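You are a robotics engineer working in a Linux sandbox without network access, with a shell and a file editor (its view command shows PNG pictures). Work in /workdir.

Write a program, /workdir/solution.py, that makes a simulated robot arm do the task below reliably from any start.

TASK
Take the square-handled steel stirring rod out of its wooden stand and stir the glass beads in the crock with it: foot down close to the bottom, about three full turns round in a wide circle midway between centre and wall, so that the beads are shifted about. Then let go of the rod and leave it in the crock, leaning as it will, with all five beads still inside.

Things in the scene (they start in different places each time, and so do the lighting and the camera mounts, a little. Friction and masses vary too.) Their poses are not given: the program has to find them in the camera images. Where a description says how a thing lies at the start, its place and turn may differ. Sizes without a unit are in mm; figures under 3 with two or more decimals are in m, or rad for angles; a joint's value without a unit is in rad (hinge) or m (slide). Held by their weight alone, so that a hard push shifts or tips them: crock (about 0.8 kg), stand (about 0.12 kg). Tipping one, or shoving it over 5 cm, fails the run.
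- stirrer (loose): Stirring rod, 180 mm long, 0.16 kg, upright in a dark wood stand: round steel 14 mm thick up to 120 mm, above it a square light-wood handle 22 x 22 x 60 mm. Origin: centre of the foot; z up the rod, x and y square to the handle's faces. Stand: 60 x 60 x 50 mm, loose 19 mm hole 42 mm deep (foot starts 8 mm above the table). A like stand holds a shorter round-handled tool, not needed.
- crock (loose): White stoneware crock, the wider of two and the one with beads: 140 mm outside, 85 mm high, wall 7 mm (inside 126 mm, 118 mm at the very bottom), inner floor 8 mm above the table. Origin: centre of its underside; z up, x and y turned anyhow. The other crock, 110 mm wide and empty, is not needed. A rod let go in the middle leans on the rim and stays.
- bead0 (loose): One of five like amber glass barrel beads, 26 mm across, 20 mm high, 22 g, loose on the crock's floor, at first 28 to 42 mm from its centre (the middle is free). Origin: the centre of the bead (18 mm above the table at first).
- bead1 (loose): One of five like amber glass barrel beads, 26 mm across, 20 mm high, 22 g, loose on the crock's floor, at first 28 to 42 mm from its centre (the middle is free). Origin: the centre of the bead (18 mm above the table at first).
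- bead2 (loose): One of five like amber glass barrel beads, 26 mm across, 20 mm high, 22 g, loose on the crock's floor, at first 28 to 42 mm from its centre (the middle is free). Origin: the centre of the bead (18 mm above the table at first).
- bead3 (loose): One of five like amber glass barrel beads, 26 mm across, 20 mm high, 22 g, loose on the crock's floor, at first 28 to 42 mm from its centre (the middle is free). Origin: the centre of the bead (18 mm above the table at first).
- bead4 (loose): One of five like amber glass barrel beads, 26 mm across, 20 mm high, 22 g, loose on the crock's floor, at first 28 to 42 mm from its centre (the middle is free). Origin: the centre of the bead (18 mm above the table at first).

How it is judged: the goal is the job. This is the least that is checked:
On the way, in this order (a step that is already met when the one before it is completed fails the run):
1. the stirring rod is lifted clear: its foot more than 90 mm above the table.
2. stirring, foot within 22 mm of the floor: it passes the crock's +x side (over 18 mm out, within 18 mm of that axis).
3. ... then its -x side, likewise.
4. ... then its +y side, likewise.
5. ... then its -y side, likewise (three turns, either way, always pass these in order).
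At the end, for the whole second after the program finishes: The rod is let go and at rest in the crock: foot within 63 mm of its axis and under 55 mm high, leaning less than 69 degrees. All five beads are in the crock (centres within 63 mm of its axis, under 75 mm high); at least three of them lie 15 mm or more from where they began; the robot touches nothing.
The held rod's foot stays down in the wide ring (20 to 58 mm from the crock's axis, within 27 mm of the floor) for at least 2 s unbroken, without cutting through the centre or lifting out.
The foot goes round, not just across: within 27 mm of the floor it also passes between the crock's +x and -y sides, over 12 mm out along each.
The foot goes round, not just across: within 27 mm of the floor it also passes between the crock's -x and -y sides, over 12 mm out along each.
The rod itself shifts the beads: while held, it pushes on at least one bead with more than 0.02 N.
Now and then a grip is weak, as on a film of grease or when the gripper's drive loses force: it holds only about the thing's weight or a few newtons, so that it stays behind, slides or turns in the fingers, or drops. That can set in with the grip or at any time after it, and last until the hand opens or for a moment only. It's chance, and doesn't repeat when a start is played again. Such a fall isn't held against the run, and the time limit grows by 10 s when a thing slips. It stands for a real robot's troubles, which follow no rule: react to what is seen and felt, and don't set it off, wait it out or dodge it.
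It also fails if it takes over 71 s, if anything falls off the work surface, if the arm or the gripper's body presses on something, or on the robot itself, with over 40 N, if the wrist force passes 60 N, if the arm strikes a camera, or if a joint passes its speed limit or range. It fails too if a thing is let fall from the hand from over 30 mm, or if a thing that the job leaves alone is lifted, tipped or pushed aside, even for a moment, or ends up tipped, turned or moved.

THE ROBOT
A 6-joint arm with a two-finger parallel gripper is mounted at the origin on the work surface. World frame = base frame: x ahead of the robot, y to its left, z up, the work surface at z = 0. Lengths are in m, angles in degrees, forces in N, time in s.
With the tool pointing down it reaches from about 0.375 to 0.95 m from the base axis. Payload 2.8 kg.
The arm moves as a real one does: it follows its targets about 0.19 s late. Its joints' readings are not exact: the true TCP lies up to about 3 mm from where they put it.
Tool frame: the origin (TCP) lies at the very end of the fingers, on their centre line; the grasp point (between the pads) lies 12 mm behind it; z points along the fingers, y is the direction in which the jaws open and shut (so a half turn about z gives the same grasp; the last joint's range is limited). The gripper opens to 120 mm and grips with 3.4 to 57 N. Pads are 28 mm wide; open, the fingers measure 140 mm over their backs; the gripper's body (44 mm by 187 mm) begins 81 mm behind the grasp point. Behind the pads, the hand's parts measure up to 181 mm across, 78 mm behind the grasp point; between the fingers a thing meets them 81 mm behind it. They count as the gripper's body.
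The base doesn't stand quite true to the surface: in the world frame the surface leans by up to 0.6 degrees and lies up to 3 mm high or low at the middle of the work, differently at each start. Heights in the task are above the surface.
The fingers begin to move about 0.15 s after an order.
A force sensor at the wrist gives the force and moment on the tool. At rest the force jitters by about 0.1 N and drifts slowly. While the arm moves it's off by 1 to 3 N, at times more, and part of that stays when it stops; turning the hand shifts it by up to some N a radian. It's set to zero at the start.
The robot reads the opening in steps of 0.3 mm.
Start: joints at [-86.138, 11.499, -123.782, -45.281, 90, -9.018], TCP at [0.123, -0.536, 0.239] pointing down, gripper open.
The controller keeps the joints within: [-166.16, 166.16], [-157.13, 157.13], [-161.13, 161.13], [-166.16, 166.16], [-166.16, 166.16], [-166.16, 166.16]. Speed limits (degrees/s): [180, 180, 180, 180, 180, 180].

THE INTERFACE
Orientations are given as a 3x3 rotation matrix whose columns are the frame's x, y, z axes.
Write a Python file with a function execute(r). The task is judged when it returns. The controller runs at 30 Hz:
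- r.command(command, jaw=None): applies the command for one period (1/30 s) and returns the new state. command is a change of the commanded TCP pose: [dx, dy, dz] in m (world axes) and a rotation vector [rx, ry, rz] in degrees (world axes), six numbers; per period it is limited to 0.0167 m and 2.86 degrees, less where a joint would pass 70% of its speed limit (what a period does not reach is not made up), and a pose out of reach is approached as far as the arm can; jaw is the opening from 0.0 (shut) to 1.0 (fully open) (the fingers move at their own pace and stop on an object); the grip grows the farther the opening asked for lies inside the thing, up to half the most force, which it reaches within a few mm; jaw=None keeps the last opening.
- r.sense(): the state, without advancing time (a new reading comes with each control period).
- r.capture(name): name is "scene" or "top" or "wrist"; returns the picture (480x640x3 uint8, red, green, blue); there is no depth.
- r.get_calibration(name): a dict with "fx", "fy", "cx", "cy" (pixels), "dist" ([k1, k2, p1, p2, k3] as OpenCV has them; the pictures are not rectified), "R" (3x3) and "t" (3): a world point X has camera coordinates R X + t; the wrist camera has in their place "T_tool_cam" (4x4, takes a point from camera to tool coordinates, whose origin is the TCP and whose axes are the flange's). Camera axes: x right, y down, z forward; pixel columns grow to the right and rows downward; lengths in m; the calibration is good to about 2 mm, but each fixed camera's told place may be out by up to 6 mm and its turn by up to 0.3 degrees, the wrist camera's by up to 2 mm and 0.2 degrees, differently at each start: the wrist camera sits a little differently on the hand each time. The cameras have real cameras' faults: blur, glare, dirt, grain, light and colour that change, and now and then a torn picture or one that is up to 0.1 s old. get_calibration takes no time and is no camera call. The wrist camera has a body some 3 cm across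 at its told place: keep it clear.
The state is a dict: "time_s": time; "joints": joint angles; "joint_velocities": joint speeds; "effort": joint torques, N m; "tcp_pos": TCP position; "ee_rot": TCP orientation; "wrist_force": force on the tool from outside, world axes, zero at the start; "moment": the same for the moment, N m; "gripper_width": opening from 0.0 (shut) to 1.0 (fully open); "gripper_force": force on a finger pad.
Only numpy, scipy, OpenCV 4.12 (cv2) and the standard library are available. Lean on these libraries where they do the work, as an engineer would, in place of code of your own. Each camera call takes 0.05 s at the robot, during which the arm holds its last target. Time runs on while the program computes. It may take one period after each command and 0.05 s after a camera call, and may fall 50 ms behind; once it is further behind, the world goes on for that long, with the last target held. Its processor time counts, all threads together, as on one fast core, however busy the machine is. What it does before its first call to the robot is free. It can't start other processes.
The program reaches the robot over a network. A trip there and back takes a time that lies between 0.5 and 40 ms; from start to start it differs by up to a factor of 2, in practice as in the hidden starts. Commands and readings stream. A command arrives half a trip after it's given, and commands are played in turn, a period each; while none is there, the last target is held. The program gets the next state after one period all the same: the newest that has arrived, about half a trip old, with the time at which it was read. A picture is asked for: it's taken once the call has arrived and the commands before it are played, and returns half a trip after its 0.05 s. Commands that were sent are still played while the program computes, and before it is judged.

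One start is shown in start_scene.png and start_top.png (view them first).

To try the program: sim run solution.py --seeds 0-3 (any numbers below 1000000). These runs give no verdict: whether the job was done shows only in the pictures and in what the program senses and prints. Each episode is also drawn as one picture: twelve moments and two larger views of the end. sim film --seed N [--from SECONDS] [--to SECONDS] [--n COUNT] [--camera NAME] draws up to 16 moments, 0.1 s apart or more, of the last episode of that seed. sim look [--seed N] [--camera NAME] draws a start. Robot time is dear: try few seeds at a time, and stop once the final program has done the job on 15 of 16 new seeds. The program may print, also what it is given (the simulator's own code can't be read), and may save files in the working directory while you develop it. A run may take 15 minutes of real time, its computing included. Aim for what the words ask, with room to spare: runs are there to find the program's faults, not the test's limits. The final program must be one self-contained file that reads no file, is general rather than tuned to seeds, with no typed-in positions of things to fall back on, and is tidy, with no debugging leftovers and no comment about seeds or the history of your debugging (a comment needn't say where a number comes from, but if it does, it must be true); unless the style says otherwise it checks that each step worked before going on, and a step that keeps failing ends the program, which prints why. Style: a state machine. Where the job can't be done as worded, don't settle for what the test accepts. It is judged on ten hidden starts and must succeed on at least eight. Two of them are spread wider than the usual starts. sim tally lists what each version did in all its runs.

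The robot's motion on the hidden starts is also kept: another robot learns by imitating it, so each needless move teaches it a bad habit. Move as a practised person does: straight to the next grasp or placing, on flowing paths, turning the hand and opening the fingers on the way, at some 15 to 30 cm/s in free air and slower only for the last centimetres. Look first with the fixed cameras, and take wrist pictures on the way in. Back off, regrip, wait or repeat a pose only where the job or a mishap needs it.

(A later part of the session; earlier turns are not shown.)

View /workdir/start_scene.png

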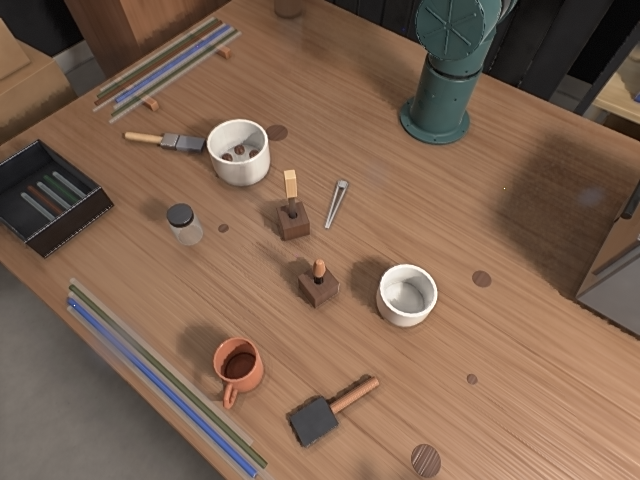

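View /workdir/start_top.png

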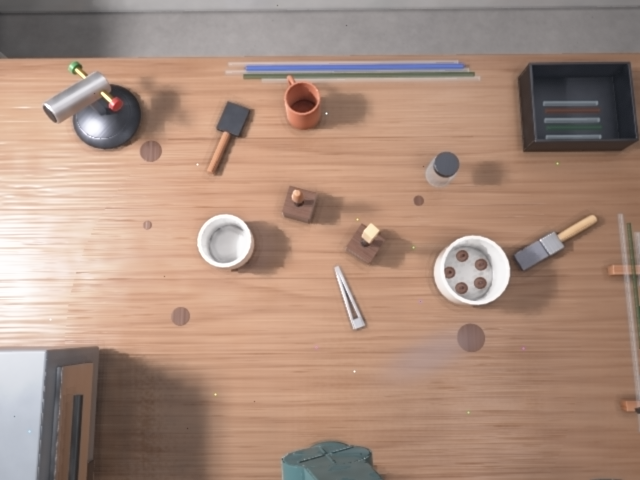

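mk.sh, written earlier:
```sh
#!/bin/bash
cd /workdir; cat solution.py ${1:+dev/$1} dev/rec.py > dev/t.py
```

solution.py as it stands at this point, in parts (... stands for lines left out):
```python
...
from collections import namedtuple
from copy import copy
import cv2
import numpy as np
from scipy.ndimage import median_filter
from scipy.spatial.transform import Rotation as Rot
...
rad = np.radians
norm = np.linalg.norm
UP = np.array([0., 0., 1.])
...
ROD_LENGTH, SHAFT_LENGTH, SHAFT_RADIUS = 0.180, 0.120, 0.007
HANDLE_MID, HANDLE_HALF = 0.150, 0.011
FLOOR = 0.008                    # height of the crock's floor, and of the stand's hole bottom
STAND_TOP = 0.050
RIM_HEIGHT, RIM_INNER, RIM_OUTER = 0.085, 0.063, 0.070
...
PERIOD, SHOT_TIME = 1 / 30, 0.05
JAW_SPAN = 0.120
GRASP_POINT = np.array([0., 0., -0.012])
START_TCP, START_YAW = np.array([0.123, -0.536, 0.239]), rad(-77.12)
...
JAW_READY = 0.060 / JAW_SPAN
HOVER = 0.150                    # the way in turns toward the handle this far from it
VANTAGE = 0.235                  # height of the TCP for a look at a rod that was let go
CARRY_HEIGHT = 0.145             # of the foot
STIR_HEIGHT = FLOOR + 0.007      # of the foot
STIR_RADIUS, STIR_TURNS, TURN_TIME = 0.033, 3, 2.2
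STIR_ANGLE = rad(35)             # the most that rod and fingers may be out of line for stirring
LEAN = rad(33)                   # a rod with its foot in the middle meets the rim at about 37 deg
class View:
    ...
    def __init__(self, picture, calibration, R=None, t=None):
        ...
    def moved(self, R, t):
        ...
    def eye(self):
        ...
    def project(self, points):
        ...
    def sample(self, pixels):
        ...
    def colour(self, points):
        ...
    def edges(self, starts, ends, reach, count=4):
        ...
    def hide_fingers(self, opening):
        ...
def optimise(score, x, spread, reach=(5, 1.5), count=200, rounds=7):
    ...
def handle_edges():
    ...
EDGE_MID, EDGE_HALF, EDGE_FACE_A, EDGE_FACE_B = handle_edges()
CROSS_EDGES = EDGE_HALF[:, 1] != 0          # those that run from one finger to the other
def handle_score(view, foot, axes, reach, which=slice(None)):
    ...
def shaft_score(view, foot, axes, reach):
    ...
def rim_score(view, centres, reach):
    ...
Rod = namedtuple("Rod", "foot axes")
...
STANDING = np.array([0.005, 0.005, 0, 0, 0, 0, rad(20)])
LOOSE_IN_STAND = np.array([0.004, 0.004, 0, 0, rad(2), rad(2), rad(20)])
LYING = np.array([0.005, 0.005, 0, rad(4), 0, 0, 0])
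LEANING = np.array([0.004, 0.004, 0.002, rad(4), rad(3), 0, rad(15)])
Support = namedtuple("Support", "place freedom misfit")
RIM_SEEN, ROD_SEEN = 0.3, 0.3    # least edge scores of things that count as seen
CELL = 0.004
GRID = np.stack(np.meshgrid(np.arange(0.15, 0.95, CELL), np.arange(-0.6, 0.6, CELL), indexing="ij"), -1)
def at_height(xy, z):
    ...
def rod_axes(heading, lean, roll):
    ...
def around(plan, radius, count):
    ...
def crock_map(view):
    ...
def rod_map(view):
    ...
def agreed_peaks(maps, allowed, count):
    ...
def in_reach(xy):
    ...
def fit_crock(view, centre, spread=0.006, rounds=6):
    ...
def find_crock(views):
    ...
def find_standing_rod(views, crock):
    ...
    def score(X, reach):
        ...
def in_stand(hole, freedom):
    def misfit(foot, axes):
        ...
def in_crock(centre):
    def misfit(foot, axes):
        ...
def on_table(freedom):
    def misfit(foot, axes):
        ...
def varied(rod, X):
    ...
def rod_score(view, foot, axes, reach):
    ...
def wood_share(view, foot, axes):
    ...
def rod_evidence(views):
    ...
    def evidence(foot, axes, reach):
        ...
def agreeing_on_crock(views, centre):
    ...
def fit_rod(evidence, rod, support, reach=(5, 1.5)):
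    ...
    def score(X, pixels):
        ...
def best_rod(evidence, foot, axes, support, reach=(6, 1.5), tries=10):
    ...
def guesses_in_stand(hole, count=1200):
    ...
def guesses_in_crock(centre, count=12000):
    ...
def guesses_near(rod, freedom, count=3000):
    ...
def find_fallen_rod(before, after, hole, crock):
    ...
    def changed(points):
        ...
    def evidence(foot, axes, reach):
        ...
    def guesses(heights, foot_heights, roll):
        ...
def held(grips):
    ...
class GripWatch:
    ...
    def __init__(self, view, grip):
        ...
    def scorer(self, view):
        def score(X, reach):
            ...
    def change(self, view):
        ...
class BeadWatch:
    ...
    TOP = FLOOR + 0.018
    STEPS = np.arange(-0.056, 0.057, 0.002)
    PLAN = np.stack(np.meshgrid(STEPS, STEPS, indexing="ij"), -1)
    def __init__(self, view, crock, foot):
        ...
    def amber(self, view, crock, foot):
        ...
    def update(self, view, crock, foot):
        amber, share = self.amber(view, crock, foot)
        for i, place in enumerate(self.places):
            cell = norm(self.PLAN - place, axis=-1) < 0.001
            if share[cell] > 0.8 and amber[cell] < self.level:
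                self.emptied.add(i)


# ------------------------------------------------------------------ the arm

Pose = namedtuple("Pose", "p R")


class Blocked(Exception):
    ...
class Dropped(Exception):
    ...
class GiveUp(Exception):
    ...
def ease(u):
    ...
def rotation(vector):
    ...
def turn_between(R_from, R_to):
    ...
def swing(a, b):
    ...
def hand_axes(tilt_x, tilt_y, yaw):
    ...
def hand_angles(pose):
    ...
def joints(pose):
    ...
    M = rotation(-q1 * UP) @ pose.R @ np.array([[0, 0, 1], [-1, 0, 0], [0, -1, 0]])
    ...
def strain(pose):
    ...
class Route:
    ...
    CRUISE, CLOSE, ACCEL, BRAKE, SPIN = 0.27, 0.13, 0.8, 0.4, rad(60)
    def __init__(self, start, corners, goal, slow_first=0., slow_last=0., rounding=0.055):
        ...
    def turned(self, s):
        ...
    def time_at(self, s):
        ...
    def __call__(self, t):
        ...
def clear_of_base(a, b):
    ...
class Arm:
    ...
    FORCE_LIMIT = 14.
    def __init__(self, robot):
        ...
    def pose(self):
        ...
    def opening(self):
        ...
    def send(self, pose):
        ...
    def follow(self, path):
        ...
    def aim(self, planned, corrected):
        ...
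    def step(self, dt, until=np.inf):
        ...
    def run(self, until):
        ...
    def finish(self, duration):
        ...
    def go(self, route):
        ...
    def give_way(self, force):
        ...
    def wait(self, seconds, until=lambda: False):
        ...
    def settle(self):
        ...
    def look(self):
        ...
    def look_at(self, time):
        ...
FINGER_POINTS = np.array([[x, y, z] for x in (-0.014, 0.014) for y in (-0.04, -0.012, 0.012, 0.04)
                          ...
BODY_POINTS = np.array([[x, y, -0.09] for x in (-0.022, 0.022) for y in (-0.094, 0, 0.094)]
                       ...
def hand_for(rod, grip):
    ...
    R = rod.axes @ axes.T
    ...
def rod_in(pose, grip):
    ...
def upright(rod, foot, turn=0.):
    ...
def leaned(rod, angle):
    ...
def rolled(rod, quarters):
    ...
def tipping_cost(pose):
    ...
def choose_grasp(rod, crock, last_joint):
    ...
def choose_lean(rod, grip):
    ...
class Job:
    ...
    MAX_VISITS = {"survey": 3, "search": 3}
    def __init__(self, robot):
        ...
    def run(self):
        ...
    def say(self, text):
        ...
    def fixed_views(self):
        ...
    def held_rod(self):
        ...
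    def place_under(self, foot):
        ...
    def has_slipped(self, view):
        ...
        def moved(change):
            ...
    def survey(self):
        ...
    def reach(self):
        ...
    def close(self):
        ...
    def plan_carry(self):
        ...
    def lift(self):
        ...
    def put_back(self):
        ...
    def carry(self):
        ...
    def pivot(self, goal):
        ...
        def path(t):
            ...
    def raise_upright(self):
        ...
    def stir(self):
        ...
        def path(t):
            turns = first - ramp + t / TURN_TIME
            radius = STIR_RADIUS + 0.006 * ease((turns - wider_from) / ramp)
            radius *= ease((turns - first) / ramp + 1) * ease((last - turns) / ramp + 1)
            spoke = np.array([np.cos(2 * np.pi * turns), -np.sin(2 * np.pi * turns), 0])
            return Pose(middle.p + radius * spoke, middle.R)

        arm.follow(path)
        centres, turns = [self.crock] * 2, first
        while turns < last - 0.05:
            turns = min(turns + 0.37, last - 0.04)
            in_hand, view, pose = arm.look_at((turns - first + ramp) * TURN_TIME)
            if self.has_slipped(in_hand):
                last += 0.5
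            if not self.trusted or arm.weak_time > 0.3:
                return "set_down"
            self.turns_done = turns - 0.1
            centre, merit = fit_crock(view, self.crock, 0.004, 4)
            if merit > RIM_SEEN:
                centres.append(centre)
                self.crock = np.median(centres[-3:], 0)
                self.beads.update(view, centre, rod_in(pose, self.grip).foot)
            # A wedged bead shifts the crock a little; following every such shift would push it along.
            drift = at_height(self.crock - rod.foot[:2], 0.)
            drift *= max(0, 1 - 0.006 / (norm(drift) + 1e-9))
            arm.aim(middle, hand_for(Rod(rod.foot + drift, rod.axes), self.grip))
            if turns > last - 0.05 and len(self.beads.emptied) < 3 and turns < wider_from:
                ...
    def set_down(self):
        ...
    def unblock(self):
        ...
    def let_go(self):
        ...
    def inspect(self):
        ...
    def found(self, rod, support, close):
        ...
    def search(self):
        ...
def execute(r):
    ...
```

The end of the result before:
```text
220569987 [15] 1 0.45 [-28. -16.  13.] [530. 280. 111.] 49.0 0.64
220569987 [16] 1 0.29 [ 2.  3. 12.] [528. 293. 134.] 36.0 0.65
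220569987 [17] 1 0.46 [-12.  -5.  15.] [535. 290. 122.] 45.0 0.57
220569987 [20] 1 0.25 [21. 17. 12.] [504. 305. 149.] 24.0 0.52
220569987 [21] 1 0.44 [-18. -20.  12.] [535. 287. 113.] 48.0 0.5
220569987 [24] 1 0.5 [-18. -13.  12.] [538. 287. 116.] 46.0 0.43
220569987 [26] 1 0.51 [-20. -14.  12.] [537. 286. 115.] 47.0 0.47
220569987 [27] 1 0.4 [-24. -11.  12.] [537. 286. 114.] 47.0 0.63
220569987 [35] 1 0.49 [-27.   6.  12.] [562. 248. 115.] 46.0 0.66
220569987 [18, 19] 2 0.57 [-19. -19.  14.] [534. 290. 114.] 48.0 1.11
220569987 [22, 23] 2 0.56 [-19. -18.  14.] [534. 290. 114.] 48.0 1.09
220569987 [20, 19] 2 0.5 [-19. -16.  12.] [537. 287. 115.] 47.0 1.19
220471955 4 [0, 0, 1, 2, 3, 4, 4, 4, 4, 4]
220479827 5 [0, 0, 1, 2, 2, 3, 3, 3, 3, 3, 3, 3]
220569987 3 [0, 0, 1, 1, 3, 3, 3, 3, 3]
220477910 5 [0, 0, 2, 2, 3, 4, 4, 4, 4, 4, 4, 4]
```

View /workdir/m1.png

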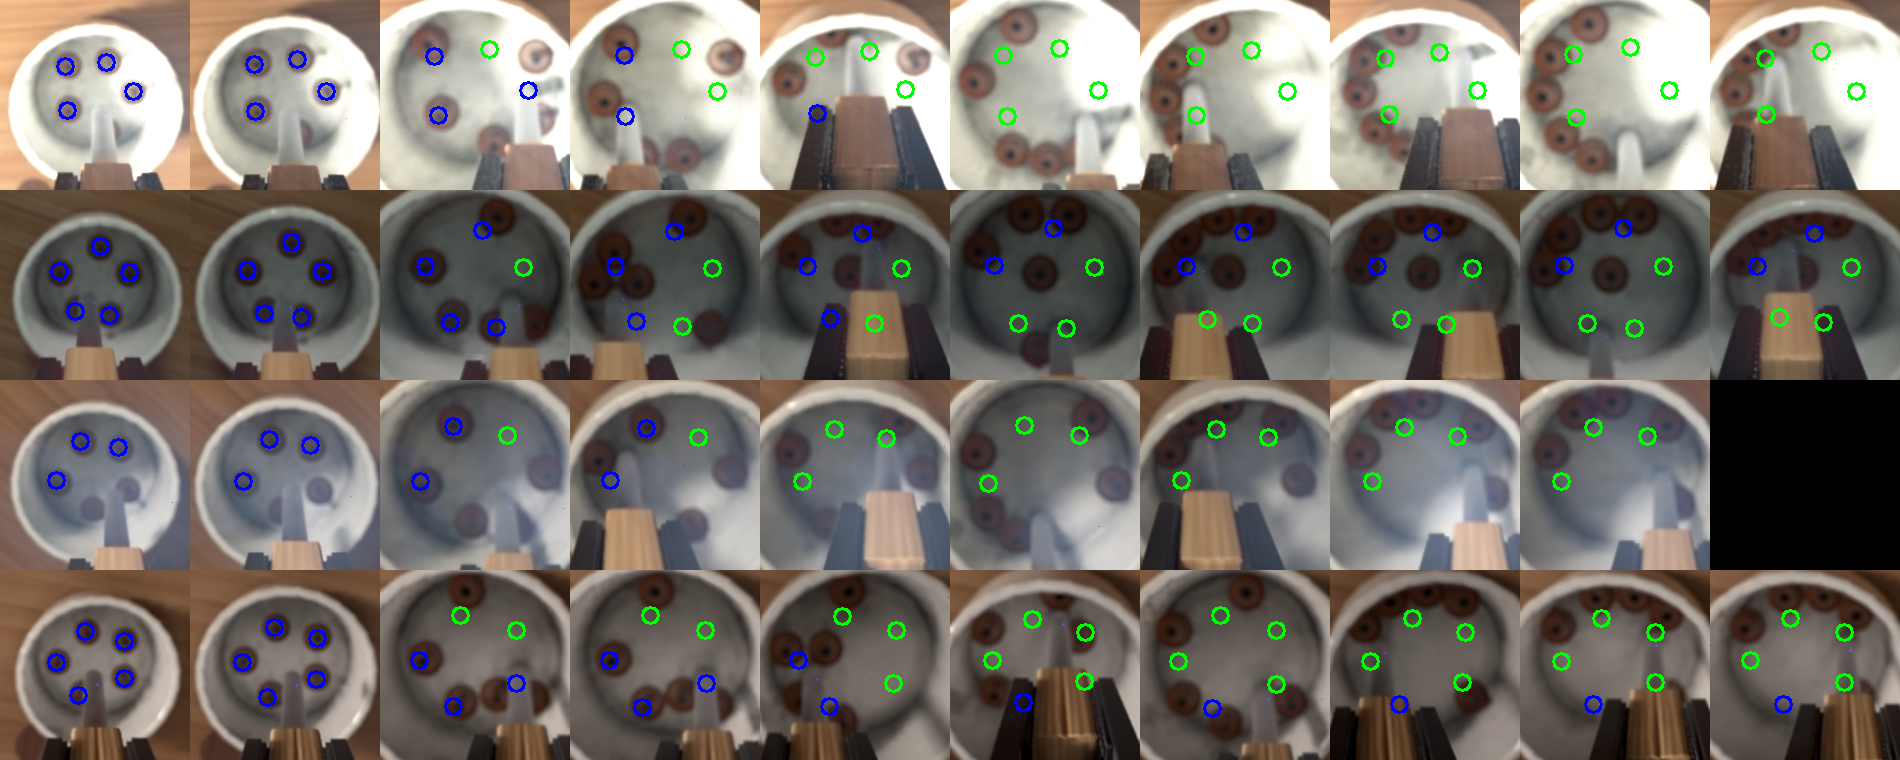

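```bash
cd /workdir; python3 - <<'E'
s=open('solution.py').read()
s=s.replace('''                self.emptied.add(i)

''','''                self.emptied.add(i)

    @property
    def shifted(self):
        """Three places were seen empty, or all but one where glare hid some beads at first."""
        return len(self.emptied) >= min(3, len(self.places) - 1)

''').replace("and len(self.beads.emptied) < 3 and","and not self.beads.shifted and")
open('solution.py','w').write(s)
E
dev/mk.sh; sim run dev/t.py --seeds 4-9
```

```text
seed 4: ran (22.03 s, 0.49 s of it while the program computed)
  peaks (forces smoothed over 0.04 s; joint_speed as a share of its limit): {'wrist_N': 3.36, 'joint_speed': 0.43}
  printed:
      0.0 s  survey
      0.0 s  reach
      4.4 s  close
      4.8 s  lift
      5.2 s  carry
      7.8 s  stir
      9.4 s  the rod has slid 2 mm and turned -7 deg
     10.2 s  the rod has slid -2 mm and turned 7 deg
     18.1 s  5 beads were seen to leave their places
     18.1 s  set_down
     19.1 s  let_go
     20.2 s  inspect
     20.4 s  the rod rests in the crock
     20.4 s  done: the beads are stirred and the rod rests in the crock
    /workdir/data/r221118196.pkl
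seed 5: ran (46.56 s, 2.23 s of it while the program computed)
  peaks (forces smoothed over 0.04 s; joint_speed as a share of its limit): {'wrist_N': 16.32, 'joint_speed': 0.67}
  printed:
      0.0 s  survey
      0.0 s  reach
      4.6 s  close
      5.1 s  lift
      5.5 s  carry
      8.0 s  stir
      9.6 s  the rod has slid 1 mm and turned -6 deg
     10.4 s  the rod has slid -1 mm and turned 6 deg
     14.5 s  the rod has slid 2 mm and turned -18 deg
     14.5 s  set_down
     16.0 s  let_go
     17.8 s  inspect
     18.2 s  the rod rests in the crock
     18.2 s  reach
     20.2 s  close
     20.7 s  raise_upright
     21.1 s  ran into something
     21.1 s  unblock
     21.1 s  let_go
     22.7 s  inspect
     23.0 s  the rod rests in the crock
     23.0 s  reach
     25.0 s  close
     25.4 s  raise_upright
     27.0 s  stir
     28.6 s  the rod has slid 6 mm and turned -1 deg
     31.9 s  the rod has slid -16 mm and turned 5 deg
     32.8 s  the rod has slid 14 mm and turned -4 deg
     32.8 s  set_down
     33.3 s  ran into something
     33.3 s  unblock
     33.3 s  let_go
     34.8 s  inspect
     35.2 s  the rod rests in the crock
     35.2 s  reach
     36.9 s  close
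     37.3 s  raise_upright
     38.0 s  stir
     42.6 s  5 beads were seen to leave their places
     42.6 s  set_down
     43.7 s  let_go
     44.7 s  inspect
     45.0 s  the rod rests in the crock
     45.0 s  done: the beads are stirred and the rod rests in the crock
    /workdir/data/r221182995.pkl
seed 6: ran (26.1 s, 1.93 s of it while the program computed)
  peaks (forces smoothed over 0.04 s; joint_speed as a share of its limit): {'wrist_N': 3.35, 'joint_speed': 0.36}
  printed:
      0.0 s  survey
      0.0 s  reach
      4.0 s  close
      4.5 s  lift
      4.9 s  carry
      8.2 s  stir
     16.2 s  4 beads were seen to leave their places
     16.2 s  set_down
     17.3 s  let_go
     18.3 s  inspect
     18.5 s  search
     23.2 s  the rod rests in the crock
     23.2 s  done: the beads are stirred and the rod rests in the crock
    /workdir/data/r221124176.pkl
seed 7: ran (20.15 s, 0.42 s of it while the program computed)
  peaks (forces smoothed over 0.04 s; joint_speed as a share of its limit): {'wrist_N': 3.16, 'joint_speed': 0.46}
  printed:
      0.0 s  survey
      0.0 s  reach
      4.5 s  close
      5.0 s  lift
      5.4 s  carry
      8.3 s  stir
     16.2 s  5 beads were seen to leave their places
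     16.2 s  set_down
     17.3 s  let_go
     18.4 s  inspect
     18.6 s  the rod rests in the crock
     18.6 s  done: the beads are stirred and the rod rests in the crock
    /workdir/data/r221108282.pkl
seed 8: ran (19.82 s, 0.44 s of it while the program computed)
  peaks (forces smoothed over 0.04 s; joint_speed as a share of its limit): {'wrist_N': 3.16, 'joint_speed': 0.44}
  printed:
      0.0 s  survey
      0.0 s  reach
      4.8 s  close
      5.2 s  lift
      5.6 s  carry
      8.0 s  stir
     15.9 s  4 beads were seen to leave their places
     15.9 s  set_down
     17.0 s  let_go
     18.0 s  inspect
     18.3 s  the rod rests in the crock
     18.3 s  done: the beads are stirred and the rod rests in the crock
    /workdir/data/r221150610.pkl
seed 9: ran (19.36 s, 0.41 s of it while the program computed)
  peaks (forces smoothed over 0.04 s; joint_speed as a share of its limit): {'wrist_N': 3.32, 'joint_speed': 0.43}
  printed:
      0.0 s  survey
      0.0 s  reach
      4.4 s  close
      4.9 s  lift
      5.3 s  carry
      7.5 s  stir
     15.5 s  3 beads were seen to leave their places
     15.5 s  set_down
     16.5 s  let_go
     17.6 s  inspect
     17.8 s  the rod rests in the crock
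     17.8 s  done: the beads are stirred and the rod rests in the crock
    /workdir/data/r221159603.pkl
seed 4 drawn, picture: /workdir/pics/film_29_4.png
seed 5 drawn, picture: /workdir/pics/film_29_5.png
seed 6 drawn, picture: /workdir/pics/film_29_6.png
seed 7 drawn, picture: /workdir/pics/film_29_7.png
seed 8 drawn, picture: /workdir/pics/film_29_8.png
seed 9 drawn, picture: /workdir/pics/film_29_9.png
6 run
```

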